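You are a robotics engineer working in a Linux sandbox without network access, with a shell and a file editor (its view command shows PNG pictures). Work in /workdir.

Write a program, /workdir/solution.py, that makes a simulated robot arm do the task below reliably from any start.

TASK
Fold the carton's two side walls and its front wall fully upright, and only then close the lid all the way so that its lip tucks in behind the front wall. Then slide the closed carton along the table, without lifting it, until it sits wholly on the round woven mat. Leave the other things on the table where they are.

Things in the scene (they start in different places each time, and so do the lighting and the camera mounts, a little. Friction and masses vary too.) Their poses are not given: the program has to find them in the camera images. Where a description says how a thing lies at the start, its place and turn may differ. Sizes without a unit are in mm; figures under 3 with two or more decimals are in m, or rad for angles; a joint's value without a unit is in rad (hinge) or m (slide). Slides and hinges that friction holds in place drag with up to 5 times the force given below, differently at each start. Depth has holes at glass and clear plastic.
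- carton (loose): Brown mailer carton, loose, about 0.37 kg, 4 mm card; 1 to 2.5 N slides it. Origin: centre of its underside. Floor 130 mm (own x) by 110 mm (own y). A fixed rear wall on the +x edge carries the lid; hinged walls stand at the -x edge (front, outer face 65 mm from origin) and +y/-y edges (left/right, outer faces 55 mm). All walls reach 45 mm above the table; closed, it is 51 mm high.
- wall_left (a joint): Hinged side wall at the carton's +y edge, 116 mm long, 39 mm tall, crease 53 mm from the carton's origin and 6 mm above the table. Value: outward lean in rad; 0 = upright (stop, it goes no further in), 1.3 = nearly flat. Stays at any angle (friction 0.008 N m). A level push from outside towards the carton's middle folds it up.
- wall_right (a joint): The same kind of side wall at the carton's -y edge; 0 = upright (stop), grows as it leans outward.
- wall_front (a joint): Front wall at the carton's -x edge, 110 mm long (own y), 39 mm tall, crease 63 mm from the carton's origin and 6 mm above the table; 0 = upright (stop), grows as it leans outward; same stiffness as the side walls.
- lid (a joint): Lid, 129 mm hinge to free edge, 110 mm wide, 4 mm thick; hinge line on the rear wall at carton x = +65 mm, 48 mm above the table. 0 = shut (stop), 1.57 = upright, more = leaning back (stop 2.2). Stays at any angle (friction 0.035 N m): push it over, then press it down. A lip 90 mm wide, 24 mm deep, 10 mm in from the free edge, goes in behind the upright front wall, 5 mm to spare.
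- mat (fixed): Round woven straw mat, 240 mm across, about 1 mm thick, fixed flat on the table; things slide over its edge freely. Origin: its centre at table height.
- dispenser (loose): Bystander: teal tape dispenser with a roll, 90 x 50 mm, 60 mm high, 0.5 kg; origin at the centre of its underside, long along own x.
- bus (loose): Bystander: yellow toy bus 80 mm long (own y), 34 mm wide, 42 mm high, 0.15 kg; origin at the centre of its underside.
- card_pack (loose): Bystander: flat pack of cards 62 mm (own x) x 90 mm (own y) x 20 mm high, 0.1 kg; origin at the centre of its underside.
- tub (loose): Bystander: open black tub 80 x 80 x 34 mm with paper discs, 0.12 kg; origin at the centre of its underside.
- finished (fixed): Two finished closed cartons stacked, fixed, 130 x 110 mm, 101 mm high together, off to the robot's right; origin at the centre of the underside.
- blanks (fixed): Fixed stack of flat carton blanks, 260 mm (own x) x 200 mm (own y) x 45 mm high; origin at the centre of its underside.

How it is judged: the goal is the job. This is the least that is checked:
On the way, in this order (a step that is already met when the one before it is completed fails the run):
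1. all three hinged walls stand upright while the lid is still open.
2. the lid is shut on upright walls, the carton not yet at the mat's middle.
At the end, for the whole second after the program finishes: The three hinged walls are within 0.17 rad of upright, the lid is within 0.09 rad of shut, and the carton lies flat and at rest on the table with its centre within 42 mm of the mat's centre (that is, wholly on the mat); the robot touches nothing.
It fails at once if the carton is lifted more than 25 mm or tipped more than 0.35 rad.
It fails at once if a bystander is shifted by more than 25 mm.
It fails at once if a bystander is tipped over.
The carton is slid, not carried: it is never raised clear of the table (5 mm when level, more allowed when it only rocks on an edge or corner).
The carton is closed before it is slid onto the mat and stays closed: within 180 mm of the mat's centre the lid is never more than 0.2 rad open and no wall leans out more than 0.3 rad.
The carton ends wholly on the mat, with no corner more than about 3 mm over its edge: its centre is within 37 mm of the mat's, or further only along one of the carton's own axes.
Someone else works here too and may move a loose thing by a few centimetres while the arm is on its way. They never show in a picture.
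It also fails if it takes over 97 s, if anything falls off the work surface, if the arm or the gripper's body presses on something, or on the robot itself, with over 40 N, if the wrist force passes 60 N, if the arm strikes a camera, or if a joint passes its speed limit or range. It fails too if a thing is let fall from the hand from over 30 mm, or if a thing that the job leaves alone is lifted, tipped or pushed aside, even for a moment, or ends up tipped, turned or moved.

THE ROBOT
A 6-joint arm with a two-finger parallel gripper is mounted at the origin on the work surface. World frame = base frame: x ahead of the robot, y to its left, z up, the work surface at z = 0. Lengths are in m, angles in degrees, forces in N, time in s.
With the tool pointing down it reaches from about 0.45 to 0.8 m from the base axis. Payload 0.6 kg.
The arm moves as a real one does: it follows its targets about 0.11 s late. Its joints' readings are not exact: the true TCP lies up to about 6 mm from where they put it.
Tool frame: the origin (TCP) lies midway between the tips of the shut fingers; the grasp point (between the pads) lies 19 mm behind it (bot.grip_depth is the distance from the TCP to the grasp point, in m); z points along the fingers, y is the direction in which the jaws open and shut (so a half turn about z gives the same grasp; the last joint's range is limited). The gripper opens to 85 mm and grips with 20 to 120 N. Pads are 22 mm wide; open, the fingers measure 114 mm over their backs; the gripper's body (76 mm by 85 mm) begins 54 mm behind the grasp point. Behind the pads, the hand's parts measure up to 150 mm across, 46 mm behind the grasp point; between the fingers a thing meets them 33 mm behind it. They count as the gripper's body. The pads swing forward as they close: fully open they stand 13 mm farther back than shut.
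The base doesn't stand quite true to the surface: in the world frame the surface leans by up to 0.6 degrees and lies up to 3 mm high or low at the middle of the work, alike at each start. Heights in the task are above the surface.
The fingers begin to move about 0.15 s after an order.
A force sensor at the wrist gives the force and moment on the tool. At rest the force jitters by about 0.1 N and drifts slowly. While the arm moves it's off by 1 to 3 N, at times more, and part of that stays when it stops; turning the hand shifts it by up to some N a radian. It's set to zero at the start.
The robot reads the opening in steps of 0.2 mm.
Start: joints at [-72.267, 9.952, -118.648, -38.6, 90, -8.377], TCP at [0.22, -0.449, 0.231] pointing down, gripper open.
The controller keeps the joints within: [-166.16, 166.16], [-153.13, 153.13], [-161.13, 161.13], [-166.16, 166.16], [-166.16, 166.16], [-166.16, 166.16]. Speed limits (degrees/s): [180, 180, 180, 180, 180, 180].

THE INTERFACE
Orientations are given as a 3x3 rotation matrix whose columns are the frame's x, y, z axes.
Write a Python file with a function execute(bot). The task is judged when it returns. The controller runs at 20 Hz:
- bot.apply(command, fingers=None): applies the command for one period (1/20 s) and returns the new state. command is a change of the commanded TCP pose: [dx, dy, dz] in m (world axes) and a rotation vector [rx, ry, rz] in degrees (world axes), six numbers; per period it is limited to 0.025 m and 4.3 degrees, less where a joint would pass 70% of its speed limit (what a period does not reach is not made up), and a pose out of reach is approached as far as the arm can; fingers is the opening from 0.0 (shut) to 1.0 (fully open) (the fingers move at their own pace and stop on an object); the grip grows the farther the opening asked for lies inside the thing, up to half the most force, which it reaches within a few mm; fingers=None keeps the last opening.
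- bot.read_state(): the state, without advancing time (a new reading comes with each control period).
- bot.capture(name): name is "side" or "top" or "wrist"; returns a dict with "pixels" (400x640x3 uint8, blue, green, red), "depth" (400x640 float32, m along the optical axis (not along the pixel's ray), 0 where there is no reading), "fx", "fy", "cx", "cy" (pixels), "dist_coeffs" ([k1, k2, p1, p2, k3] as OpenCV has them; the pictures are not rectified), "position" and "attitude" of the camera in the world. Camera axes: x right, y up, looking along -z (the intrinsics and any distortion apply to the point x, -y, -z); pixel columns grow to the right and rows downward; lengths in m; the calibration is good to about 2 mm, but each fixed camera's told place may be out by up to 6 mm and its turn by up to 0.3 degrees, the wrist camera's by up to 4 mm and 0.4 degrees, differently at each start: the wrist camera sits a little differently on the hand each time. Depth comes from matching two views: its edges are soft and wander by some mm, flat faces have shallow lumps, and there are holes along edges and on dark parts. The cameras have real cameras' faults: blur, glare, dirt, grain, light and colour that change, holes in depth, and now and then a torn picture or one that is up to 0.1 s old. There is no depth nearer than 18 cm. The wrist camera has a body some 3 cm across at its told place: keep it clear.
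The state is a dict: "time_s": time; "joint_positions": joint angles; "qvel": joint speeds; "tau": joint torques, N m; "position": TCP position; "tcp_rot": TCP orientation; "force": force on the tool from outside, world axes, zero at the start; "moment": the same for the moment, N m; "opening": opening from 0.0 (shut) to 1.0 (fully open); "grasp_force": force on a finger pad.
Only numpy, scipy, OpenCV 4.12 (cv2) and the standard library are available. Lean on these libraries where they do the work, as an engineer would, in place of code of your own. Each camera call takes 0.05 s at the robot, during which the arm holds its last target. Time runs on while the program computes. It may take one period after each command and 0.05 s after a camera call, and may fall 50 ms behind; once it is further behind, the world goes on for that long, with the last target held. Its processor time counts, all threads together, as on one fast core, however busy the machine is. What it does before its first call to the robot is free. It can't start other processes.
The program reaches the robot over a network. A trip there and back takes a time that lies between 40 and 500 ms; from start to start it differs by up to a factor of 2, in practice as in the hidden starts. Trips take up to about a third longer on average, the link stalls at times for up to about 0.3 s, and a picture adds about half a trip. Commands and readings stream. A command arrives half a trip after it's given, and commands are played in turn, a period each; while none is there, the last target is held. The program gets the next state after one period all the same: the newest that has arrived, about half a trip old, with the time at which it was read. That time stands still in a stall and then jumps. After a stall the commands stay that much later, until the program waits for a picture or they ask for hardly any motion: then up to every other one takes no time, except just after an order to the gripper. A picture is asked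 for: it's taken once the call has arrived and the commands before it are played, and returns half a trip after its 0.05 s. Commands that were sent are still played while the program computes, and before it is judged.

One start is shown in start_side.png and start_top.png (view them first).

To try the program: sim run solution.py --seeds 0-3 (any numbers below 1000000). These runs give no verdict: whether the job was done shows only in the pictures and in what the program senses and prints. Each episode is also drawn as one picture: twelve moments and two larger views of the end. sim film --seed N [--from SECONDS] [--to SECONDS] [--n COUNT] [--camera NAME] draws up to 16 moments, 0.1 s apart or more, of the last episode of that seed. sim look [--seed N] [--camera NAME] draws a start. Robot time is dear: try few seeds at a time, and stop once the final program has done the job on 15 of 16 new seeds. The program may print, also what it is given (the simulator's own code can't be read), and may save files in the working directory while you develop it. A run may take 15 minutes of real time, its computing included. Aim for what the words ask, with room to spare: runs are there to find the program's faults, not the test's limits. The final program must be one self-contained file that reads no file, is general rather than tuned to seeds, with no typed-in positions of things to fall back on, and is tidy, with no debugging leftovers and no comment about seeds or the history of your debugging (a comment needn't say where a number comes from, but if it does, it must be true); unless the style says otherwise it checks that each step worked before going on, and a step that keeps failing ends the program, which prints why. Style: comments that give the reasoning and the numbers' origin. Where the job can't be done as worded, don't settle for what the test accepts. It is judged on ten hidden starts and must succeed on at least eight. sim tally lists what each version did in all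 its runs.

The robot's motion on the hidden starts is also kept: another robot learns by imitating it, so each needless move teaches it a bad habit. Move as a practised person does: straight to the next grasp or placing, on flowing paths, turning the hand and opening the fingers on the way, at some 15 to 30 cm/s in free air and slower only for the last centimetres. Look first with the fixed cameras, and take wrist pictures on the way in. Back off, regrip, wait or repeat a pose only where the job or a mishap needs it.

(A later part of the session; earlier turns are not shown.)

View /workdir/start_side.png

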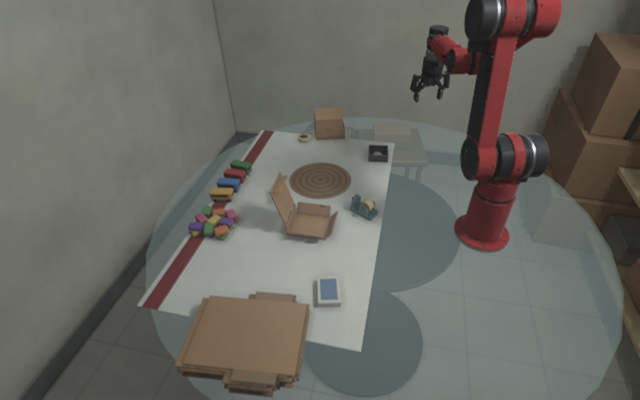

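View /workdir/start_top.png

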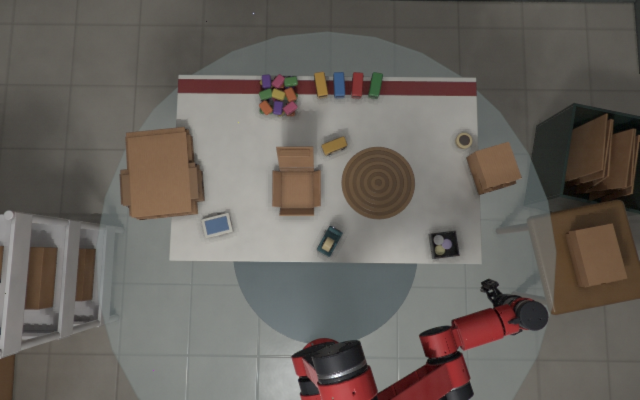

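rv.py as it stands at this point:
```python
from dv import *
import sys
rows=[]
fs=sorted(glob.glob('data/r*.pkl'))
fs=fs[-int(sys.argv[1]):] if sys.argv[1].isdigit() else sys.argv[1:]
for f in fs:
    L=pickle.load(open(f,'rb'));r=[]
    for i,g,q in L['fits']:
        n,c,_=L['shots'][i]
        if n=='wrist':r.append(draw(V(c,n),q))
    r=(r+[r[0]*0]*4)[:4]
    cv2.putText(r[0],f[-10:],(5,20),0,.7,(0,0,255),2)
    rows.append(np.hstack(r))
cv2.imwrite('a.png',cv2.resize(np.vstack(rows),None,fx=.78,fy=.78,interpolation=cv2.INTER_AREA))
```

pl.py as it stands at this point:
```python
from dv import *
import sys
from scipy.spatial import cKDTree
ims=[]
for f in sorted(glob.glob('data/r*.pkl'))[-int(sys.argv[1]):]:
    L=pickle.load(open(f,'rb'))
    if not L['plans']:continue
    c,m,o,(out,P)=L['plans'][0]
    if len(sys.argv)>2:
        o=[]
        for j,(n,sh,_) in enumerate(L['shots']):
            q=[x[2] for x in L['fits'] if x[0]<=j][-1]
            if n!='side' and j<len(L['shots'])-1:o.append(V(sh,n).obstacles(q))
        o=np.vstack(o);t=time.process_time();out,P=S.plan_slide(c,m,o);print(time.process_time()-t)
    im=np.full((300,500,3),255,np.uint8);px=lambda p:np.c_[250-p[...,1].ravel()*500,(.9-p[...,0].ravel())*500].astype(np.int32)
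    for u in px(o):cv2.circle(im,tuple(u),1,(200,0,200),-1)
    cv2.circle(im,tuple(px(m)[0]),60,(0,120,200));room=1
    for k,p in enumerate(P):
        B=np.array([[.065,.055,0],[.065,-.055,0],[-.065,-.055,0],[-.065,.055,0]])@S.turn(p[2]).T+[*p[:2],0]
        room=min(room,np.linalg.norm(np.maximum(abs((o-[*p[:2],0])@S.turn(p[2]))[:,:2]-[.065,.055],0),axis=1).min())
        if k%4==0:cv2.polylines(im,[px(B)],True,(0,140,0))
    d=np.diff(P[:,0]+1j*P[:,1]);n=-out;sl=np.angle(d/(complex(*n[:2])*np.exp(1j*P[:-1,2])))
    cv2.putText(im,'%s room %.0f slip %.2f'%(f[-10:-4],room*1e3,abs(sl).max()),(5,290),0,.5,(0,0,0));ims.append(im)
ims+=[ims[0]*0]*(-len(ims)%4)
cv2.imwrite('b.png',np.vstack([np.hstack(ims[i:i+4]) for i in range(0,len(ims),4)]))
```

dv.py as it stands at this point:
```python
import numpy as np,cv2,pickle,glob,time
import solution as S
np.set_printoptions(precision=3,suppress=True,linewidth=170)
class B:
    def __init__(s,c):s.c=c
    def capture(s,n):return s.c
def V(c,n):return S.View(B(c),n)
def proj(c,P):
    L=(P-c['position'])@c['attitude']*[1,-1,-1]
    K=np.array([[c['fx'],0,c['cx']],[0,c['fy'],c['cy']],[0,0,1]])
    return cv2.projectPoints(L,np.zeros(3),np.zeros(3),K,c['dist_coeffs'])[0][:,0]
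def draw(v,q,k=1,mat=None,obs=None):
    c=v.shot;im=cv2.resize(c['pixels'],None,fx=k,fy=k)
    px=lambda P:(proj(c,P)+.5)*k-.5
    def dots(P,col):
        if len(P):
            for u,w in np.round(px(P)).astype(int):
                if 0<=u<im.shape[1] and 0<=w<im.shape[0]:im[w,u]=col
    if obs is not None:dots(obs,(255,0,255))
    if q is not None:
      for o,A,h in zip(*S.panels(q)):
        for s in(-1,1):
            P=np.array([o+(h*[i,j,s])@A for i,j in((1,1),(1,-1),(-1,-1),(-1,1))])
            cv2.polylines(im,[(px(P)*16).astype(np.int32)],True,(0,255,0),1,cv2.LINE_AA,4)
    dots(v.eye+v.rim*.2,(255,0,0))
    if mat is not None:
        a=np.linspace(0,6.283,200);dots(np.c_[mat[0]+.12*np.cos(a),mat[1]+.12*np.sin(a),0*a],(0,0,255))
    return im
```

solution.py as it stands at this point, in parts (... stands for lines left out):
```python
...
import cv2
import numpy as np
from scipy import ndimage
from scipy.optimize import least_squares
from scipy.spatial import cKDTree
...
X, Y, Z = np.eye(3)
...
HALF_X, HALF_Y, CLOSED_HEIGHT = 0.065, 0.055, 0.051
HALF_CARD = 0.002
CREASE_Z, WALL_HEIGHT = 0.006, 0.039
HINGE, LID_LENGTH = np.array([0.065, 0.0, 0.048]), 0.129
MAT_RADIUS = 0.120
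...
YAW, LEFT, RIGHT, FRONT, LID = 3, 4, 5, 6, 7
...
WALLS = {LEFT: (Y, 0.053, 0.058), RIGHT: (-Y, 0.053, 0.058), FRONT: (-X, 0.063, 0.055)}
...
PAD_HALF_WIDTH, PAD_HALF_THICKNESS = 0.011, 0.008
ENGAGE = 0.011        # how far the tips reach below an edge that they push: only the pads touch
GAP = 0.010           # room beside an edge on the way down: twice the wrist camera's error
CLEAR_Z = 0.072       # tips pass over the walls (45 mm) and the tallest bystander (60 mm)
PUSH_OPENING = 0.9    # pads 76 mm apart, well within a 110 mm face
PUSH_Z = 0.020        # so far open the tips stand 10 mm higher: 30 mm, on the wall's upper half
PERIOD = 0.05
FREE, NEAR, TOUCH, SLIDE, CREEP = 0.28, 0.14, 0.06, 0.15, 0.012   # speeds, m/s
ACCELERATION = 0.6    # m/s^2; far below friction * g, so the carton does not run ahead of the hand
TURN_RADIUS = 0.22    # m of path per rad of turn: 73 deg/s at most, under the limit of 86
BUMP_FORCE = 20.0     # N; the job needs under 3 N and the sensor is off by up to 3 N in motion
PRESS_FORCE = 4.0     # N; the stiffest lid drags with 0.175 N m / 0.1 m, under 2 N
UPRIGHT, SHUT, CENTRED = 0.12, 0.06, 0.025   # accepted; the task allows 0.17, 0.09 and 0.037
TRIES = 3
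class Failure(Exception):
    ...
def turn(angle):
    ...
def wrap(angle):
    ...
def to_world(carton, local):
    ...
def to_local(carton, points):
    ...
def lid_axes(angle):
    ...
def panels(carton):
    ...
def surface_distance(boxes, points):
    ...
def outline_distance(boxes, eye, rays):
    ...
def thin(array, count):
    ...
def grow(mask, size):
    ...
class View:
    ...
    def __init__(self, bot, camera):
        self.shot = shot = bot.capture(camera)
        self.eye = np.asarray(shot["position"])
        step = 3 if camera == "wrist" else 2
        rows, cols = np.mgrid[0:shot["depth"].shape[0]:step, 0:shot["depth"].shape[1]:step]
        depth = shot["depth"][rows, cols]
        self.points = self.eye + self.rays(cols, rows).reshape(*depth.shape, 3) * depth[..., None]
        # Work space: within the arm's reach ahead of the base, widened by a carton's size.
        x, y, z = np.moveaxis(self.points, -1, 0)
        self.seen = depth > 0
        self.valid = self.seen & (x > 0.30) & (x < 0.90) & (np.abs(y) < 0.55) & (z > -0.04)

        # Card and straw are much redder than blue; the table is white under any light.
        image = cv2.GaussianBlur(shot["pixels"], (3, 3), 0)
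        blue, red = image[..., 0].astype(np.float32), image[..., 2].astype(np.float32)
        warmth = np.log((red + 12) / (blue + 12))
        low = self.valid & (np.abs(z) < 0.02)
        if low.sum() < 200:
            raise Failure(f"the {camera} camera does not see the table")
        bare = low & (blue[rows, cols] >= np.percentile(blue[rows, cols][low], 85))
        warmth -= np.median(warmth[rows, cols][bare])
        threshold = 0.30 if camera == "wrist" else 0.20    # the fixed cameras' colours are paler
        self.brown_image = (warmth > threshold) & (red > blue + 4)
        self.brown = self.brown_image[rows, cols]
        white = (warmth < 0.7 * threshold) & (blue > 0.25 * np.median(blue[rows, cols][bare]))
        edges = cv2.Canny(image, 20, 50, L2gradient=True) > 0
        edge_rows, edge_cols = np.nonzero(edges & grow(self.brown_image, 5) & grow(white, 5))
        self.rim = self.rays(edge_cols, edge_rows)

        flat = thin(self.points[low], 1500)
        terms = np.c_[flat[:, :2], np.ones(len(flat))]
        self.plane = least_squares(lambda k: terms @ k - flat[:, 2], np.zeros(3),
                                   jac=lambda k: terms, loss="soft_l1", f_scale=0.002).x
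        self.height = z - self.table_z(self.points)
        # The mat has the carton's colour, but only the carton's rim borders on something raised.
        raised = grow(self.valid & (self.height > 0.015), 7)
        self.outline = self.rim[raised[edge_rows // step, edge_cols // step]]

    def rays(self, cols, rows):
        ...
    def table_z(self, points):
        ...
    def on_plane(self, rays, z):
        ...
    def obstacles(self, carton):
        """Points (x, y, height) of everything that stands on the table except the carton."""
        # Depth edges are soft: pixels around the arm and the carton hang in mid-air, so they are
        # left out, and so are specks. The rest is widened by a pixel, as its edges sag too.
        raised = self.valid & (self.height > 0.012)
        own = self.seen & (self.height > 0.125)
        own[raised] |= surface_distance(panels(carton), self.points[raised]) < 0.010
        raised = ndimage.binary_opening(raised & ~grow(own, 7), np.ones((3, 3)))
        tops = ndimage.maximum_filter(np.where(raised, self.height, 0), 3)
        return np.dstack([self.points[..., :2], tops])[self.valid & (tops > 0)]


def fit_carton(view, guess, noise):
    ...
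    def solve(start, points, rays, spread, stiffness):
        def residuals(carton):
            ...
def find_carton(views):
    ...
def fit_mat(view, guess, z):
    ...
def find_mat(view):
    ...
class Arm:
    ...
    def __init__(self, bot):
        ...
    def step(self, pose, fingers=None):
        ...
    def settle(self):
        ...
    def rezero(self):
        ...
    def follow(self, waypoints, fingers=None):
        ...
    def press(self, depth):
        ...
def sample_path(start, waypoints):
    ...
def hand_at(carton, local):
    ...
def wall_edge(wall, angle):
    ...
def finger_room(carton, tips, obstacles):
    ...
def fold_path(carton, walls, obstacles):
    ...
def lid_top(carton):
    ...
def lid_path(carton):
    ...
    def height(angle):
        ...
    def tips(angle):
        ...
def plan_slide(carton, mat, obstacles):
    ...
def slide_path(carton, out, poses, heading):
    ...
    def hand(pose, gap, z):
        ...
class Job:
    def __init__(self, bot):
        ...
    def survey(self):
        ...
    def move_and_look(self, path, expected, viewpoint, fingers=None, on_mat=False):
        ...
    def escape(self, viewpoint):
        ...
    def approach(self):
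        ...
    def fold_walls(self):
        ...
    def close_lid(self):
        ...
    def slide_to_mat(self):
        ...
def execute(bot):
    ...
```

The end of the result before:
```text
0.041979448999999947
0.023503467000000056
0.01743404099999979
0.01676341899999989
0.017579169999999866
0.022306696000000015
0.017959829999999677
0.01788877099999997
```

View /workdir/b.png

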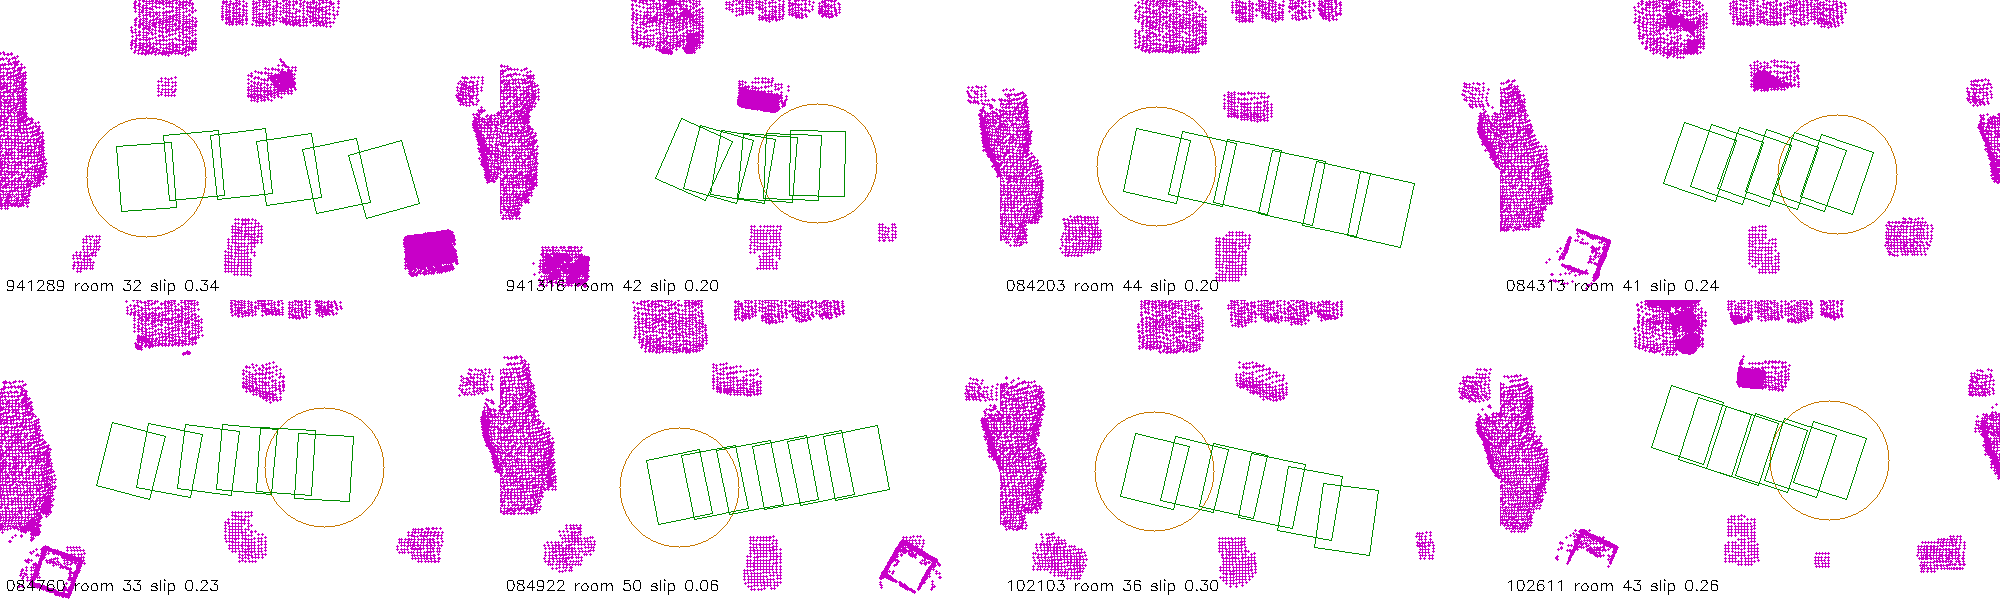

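```bash
cd /workdir; python3 - <<'E'
s=open('solution.py').read()
def rep(a,b):
    global s
    assert s.count(a)==1,a
    s=s.replace(a,b)
rep('''        white = (warmth < 0.7 * threshold) & (blue > 0.25 * np.median(blue[rows, cols][bare]))
''','''        light = blue / np.median(blue[rows, cols][bare])
        self.table_coloured = ((np.abs(warmth) < 0.15) & (light > 0.55))[rows, cols]
        white = (warmth < 0.7 * threshold) & (light > 0.25)
''')
rep('''        # Depth edges are soft: pixels''','''        # The top camera's depth has lumps of 5 mm rms, which can make bare table look raised.
        raised = self.valid & (self.height > np.where(self.table_coloured, 0.018, 0.012))
        # Depth edges are soft: pixels''')
rep('''        raised = self.valid & (self.height > 0.012)
''','')
open('solution.py','w').write(s)
E
sed -i '/^_rz=/,$d' hook.py; cat solution.py hook.py > dbg.py; sim run dbg.py --seeds 8-15 | grep -v drawn; python3 rv.py 8; python3 pl.py 8
```

View /workdir/a.png

View /workdir/b.png

```text
seed 8: ran (25.62 s, 0.05 s of it while the program computed)
  peaks (forces smoothed over 0.04 s; joint_speed as a share of its limit): {'wrist_N': 14.26, 'joint_speed': 0.28}; upsets: ['carton was moved 16 mm at 3.9 s']
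  printed:
    t0.0 [ 0.486  0.185 -0.002  0.254  0.502  0.348  0.295  1.683] d mm [-3.  -5.5 -1.8] yaw 0.021
      mat [ 0.573 -0.176]
    t4.1 [ 0.492  0.203 -0.005  0.245  0.451  0.403  0.413  1.7  ] d mm [10.4 16.5 -5.2] yaw -0.009
    t12.3 [ 0.501  0.211 -0.003  0.241 -0.018 -0.004  0.023  1.682] d mm [4.7 2.8 1.9] yaw -0.004
      press None from 0.0472 to 0.0437 read 0.0461
    t17.9 [ 0.499  0.21  -0.004  0.241 -0.018 -0.004  0.027  0.008] d mm [-2.2 -0.2 -1.1] yaw -0.000
    t24.0 [ 0.569 -0.172 -0.002  0.249 -0.018 -0.004  0.027  0.007] d mm [-2.7  4.6  2.7] yaw 0.008
      mat [ 0.57  -0.168]
    done: the closed carton is 4 mm from the mat's centre
    /workdir/data/r1799218373680.pkl
seed 9: ran (24.24 s)
  peaks (forces smoothed over 0.04 s; joint_speed as a share of its limit): {'wrist_N': 17.98, 'joint_speed': 0.31}; upsets: ['carton was moved 22 mm at 2.6 s']
  printed:
    t0.0 [ 0.481 -0.2    0.004 -0.028  0.431  0.417  0.255  1.611] d mm [ -4.6 -12.9   3.6] yaw 0.034
      mat [0.58  0.152]
    t3.1 [ 0.453 -0.21  -0.002 -0.017  0.471  0.507  0.341  1.619] d mm [-27.8 -10.9  -1.6] yaw 0.011
    t11.1 [ 0.461 -0.213 -0.001 -0.013  0.003 -0.049  0.034  1.604] d mm [ 2.1 -0.7  0.5] yaw 0.004
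      press None from 0.0494 to 0.0472 read 0.0497
    t16.1 [ 0.458 -0.212 -0.001 -0.021  0.003 -0.049  0.037  0.001] d mm [-2.5  0.3  0.3] yaw -0.007
    t22.6 [ 0.577  0.15  -0.005 -0.206  0.003 -0.049  0.037  0.006] d mm [-2.8 -2.4 -4.1] yaw 0.015
      mat [0.566 0.152]
    done: the closed carton is 11 mm from the mat's centre
    /workdir/data/r1799218372773.pkl
seed 10: ran (26.47 s)
  peaks (forces smoothed over 0.04 s; joint_speed as a share of its limit): {'wrist_N': 8.3, 'joint_speed': 0.39}
  printed:
    t0.0 [ 0.615  0.223 -0.005 -0.009  0.659  0.578  0.406  1.829] d mm [ -3.1 -12.7  -4.9] yaw -0.012
      mat [ 0.55 -0.19]
    t4.6 [ 0.613  0.228 -0.007 -0.006  0.575  0.653  0.436  1.852] d mm [-2.5  4.3 -7.2] yaw 0.002
    t13.3 [ 0.626  0.233 -0.007  0.001 -0.019  0.037  0.024  1.832] d mm [7.2 3.3 0.4] yaw 0.007
      press None from 0.0436 to 0.0429 read 0.0454
    t18.4 [ 0.623  0.233 -0.007 -0.005 -0.019  0.035  0.026  0.002] d mm [-2.7  0.  -0.6] yaw -0.006
    t24.9 [ 0.55  -0.184 -0.004 -0.02  -0.019  0.035  0.026  0.001] d mm [-0.   6.   3.7] yaw -0.015
      mat [ 0.552 -0.184]
    done: the closed carton is 2 mm from the mat's centre
    /workdir/data/r1799218373537.pkl
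seed 11: ran (23.58 s, 0.1 s of it while the program computed)
  peaks (forces smoothed over 0.04 s; joint_speed as a share of its limit): {'wrist_N': 10.74, 'joint_speed': 0.38}
  printed:
    t0.0 [ 0.446  0.259  0.002 -0.329  0.582  0.413  0.422  1.874] d mm [ -9.7 -18.9   2.3] yaw 0.093
      mat [0.465 0.304]
    t4.7 [ 0.452  0.266 -0.008 -0.334  0.519  0.446  0.508  1.891] d mm [ 2.9  8.2 -7.7] yaw -0.005
    t13.0 [ 0.46   0.264 -0.007 -0.332 -0.018  0.028  0.029  1.872] d mm [2.1 2.4 1.1] yaw 0.002
      press None from 0.0438 to 0.0431 read 0.0456
    t17.9 [ 0.457  0.264 -0.007 -0.337 -0.018  0.02   0.029  0.01 ] d mm [-2.1 -0.6 -0.1] yaw -0.005
    t22.0 [ 0.464  0.308 -0.007 -0.319 -0.018  0.02   0.029  0.009] d mm [-2.5  4.  -0.1] yaw 0.018
      mat None
    done: the closed carton is 5 mm from the mat's centre
    /workdir/data/r1799218372335.pkl
seed 12: ran (25.72 s, 0.05 s of it while the program computed)
  peaks (forces smoothed over 0.04 s; joint_speed as a share of its limit): {'wrist_N': 13.37, 'joint_speed': 0.36}
  printed:
    t0.0 [ 0.499 -0.258 -0.001 -0.24   0.605  0.235  0.48   1.645] d mm [-11.5  -0.6  -0.6] yaw 0.005
      mat [0.537 0.201]
    t3.1 [ 0.499 -0.26   0.002 -0.25   0.562  0.305  0.576  1.653] d mm [ 0.  -2.6  2.3] yaw -0.010
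    t11.4 [ 0.508 -0.266  0.    -0.245  0.003 -0.028  0.077  1.646] d mm [ 4.6 -0.9 -2.2] yaw 0.004
      press None from 0.0506 to 0.0473 read 0.0497
    t16.8 [ 0.506 -0.265 -0.    -0.248  0.003 -0.028  0.068  0.011] d mm [-2.  -0.1 -0.4] yaw -0.003
    t24.0 [ 0.535  0.199 -0.004  0.137  0.003 -0.028  0.068  0.004] d mm [-2.8 -2.  -3.2] yaw -0.014
      mat [0.532 0.197]
    done: the closed carton is 3 mm from the mat's centre
    /workdir/data/r1799218387085.pkl
seed 13: ran (26.3 s, 0.05 s of it while the program computed)
  peaks (forces smoothed over 0.04 s; joint_speed as a share of its limit): {'wrist_N': 15.14, 'joint_speed': 0.34}; upsets: ['carton was moved 32 mm at 1.8 s']
  printed:
    t0.0 [ 0.487 -0.234  0.002 -0.124  0.658  0.37   0.597  1.636] d mm [ 4.5 -2.2  1.9] yaw 0.036
      mat [0.578 0.193]
    t3.2 [ 0.461 -0.259 -0.001 -0.126  0.693  0.407  0.635  1.664] d mm [-23.2 -28.3  -0.9] yaw -0.002
    t11.6 [ 0.468 -0.262  0.002 -0.124 -0.009 -0.044  0.028  1.634] d mm [ 1.7 -0.3  2.5] yaw 0.002
      press None from 0.0521 to 0.0477 read 0.0499
    t17.4 [ 0.465 -0.261 -0.    -0.127 -0.009 -0.044  0.032  0.006] d mm [-2.5  0.3 -1.6] yaw -0.003
    t24.4 [ 0.574  0.191 -0.005 -0.195 -0.009 -0.044  0.032  0.008] d mm [-3.9 -2.4 -4.5] yaw 0.032
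      mat [0.565 0.192]
    done: the closed carton is 9 mm from the mat's centre
    /workdir/data/r1799218387868.pkl
seed 14: ran (24.47 s, 0.05 s of it while the program computed)
  peaks (forces smoothed over 0.04 s; joint_speed as a share of its limit): {'wrist_N': 14.02, 'joint_speed': 0.38}
  printed:
    t0.0 [ 0.633 -0.099  0.005  0.222  0.479  0.574  0.288  1.867] d mm [-7.7  3.3  5.2] yaw -0.021
      mat [0.567 0.16 ]
    t3.7 [ 0.633 -0.1   -0.004  0.215  0.534  0.617  0.347  1.879] d mm [ 0.3 -0.9 -3.7] yaw -0.007
    t11.8 [ 0.643 -0.097 -0.002  0.211 -0.014  0.008  0.041  1.865] d mm [3.9 2.4 1.5] yaw -0.004
      press None from 0.0483 to 0.0457 read 0.0482
    t17.1 [ 0.64  -0.098 -0.003  0.209 -0.014  0.008  0.043  0.   ] d mm [-3.1 -0.2 -0.8] yaw -0.002
    t22.8 [ 0.566  0.161 -0.006  0.321 -0.013  0.008  0.043  0.005] d mm [-0.9  1.7 -2.7] yaw 0.013
      mat [0.565 0.159]
    done: the closed carton is 3 mm from the mat's centre
    /workdir/data/r1799218387915.pkl
seed 15: ran (28.31 s, 0.05 s of it while the program computed)
  peaks (forces smoothed over 0.04 s; joint_speed as a share of its limit): {'wrist_N': 16.68, 'joint_speed': 0.39}
  printed:
    t0.0 [ 0.487  0.083  0.007 -0.625  0.69   0.584  0.54   1.823] d mm [-1.6 -1.4  6.5] yaw 0.001
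      mat [ 0.553 -0.186]
    t4.5 [ 0.49   0.079 -0.002 -0.625  0.672  0.611  0.658  1.841] d mm [ 5.  -1.6 -2.5] yaw 0.000
    t13.3 [ 0.503  0.074 -0.002 -0.628 -0.012  0.031  0.004  1.831] d mm [7.5 1.4 0.2] yaw -0.003
      press None from 0.0482 to 0.0448 read 0.0473
    t18.8 [ 0.501  0.074 -0.001 -0.63  -0.012  0.025  0.004  0.001] d mm [-1.7 -0.3  0.9] yaw -0.001
    t26.7 [ 0.556 -0.186  0.    -1.23  -0.012  0.025  0.004 -0.001] d mm [1.  3.1 1.8] yaw -0.000
      mat [ 0.555 -0.189]
    done: the closed carton is 4 mm from the mat's centre
    /workdir/data/r1799218389261.pkl
8 run
```

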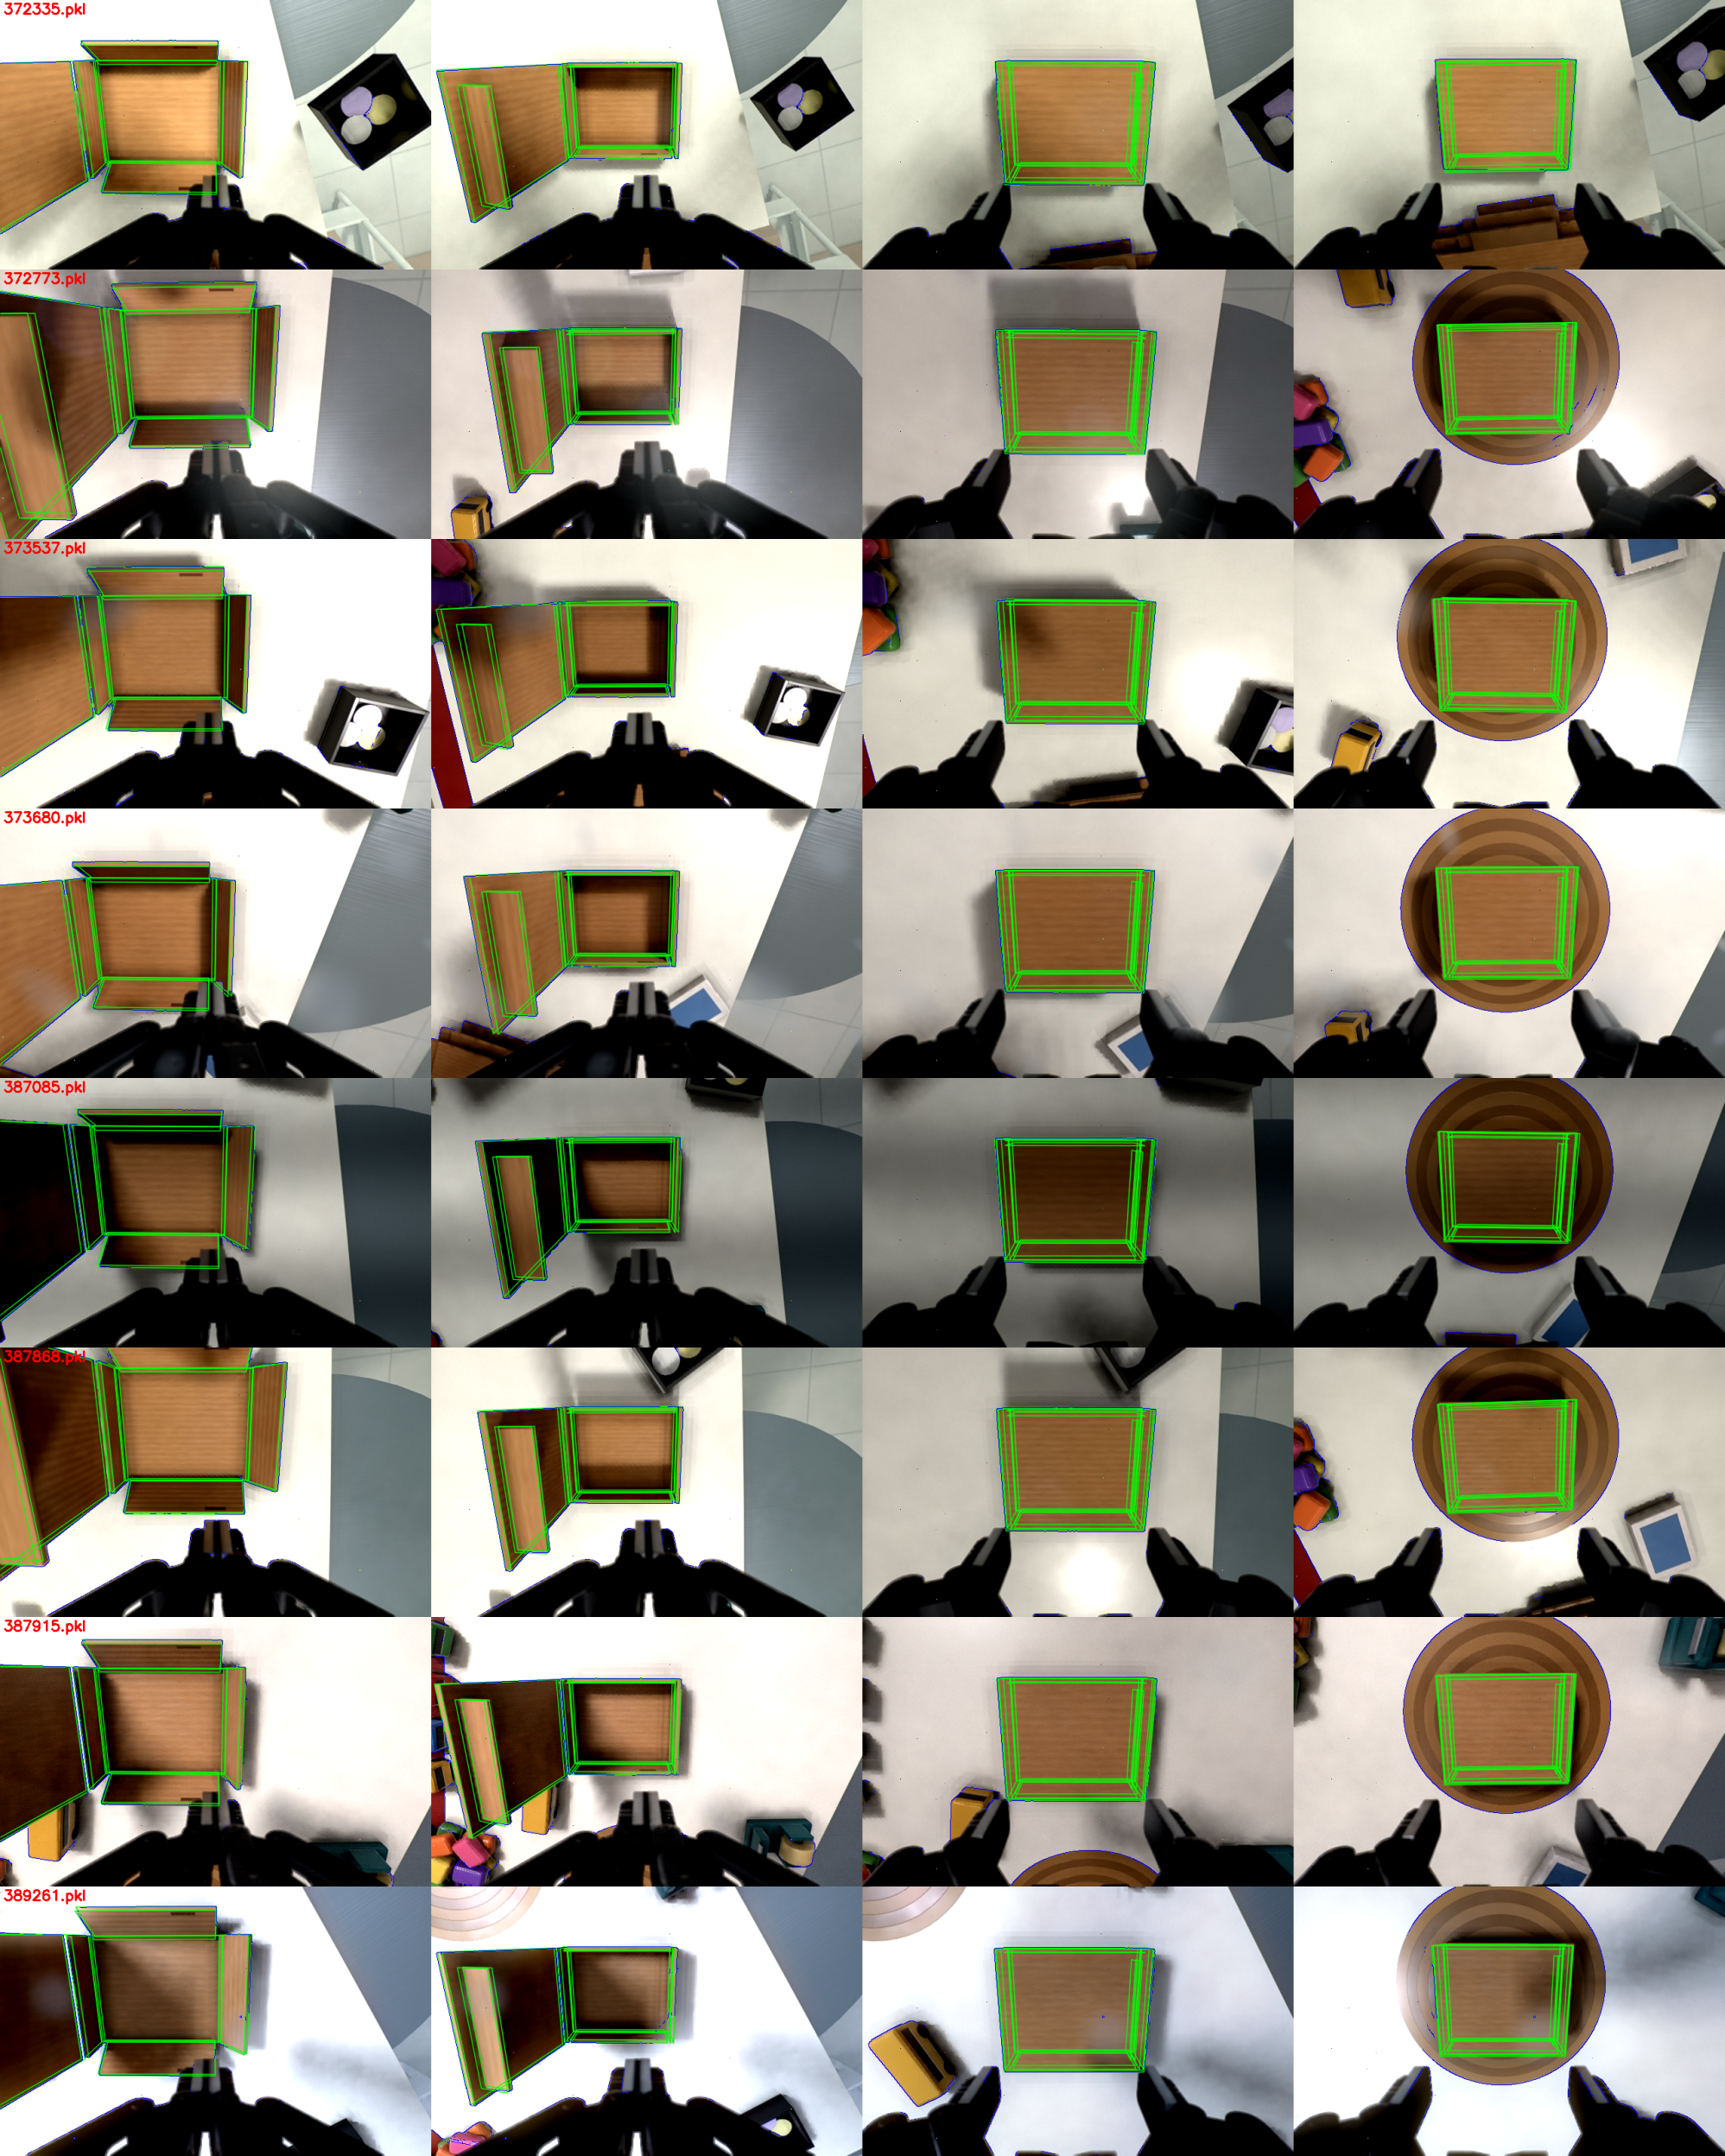

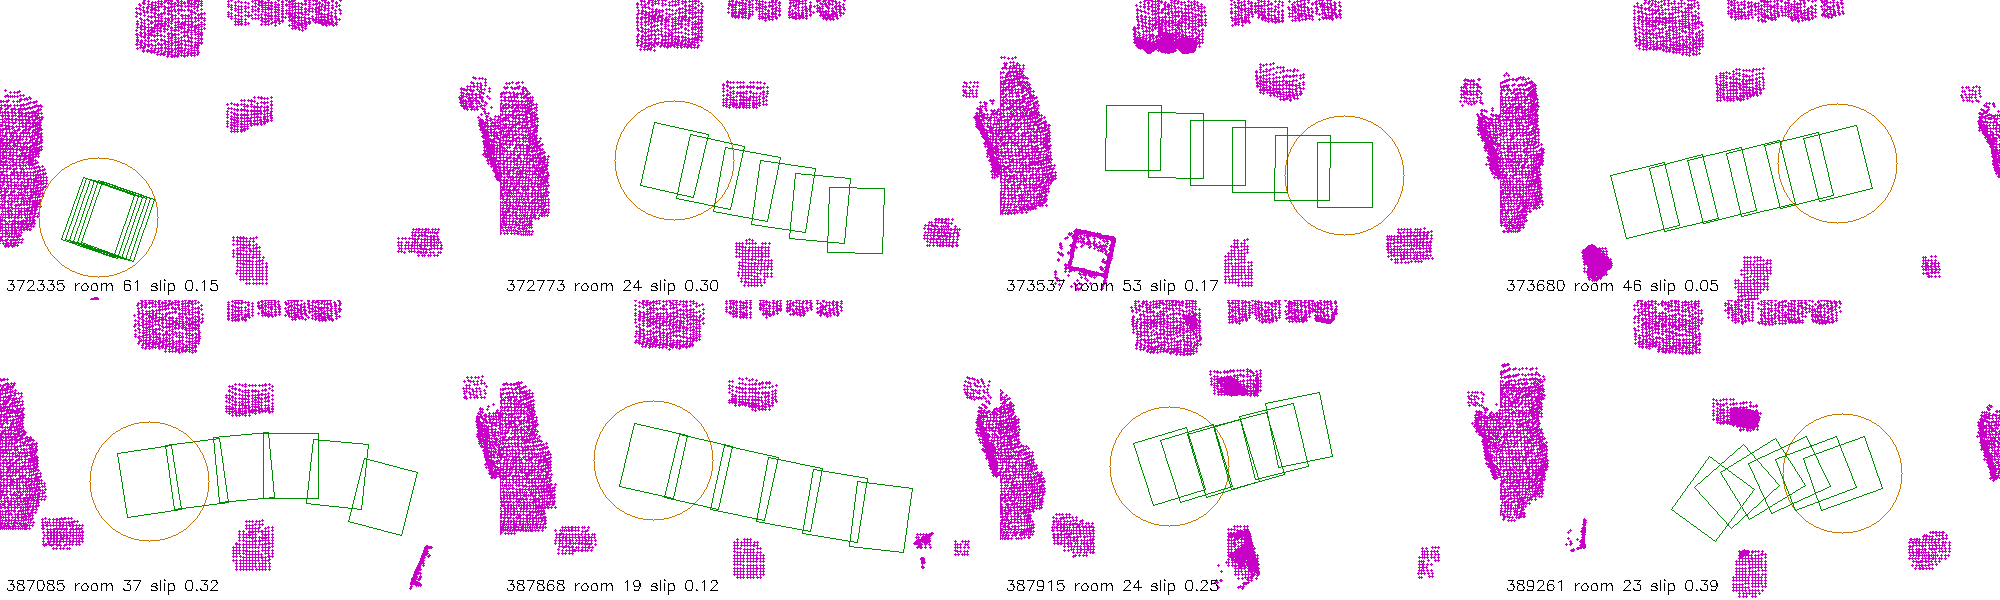

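```bash
cd /workdir; python3 - <<'E'
from dv import *
rows=[]
for f in ('data/r1799218372335.pkl','data/r1799218389261.pkl'):
  L=pickle.load(open(f,'rb'));r=[]
  for n,c,_ in L['shots'][:2]:
    v=V(c,n);r+=[draw(v,None)]
    if n=='top':r+=[np.dstack([v.brown_image*255]*3).astype(np.uint8)]
  rows.append(np.hstack(r))
cv2.imwrite('a.png',np.vstack(rows))
J=np.array([s['joint_positions'] for f in glob.glob('data/r*.pkl') for c,_,s in pickle.load(open(f,'rb'))['log']]);print(J.min(0),J.max(0))
for f,t in (('373680',3.9),('372773',2.6),('387868',1.8),('084760',4.1),('084922',1.6)):
    L=pickle.load(open(glob.glob('data/r*%s.pkl'%f)[0],'rb'));q=L['fits'][0][2]
    print([round(np.linalg.norm(s['position']-q[:3]*[1,1,0]),3) for c,_,s in L['log'] if abs(s['time_s']-t)<.08])
E
```

View /workdir/a.png

```text
[ -72.27   -24.955 -150.74  -103.098   89.818   -8.377] [ 30.68   59.413 -50.229 -15.715  90.18  139.747]
[np.float64(0.182), np.float64(0.177), np.float64(0.17)]
[np.float64(0.194), np.float64(0.19), np.float64(0.186)]
[np.float64(0.271), np.float64(0.264), np.float64(0.258)]
[np.float64(0.198), np.float64(0.193), np.float64(0.191)]
[np.float64(0.299), np.float64(0.289), np.float64(0.282)]
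```

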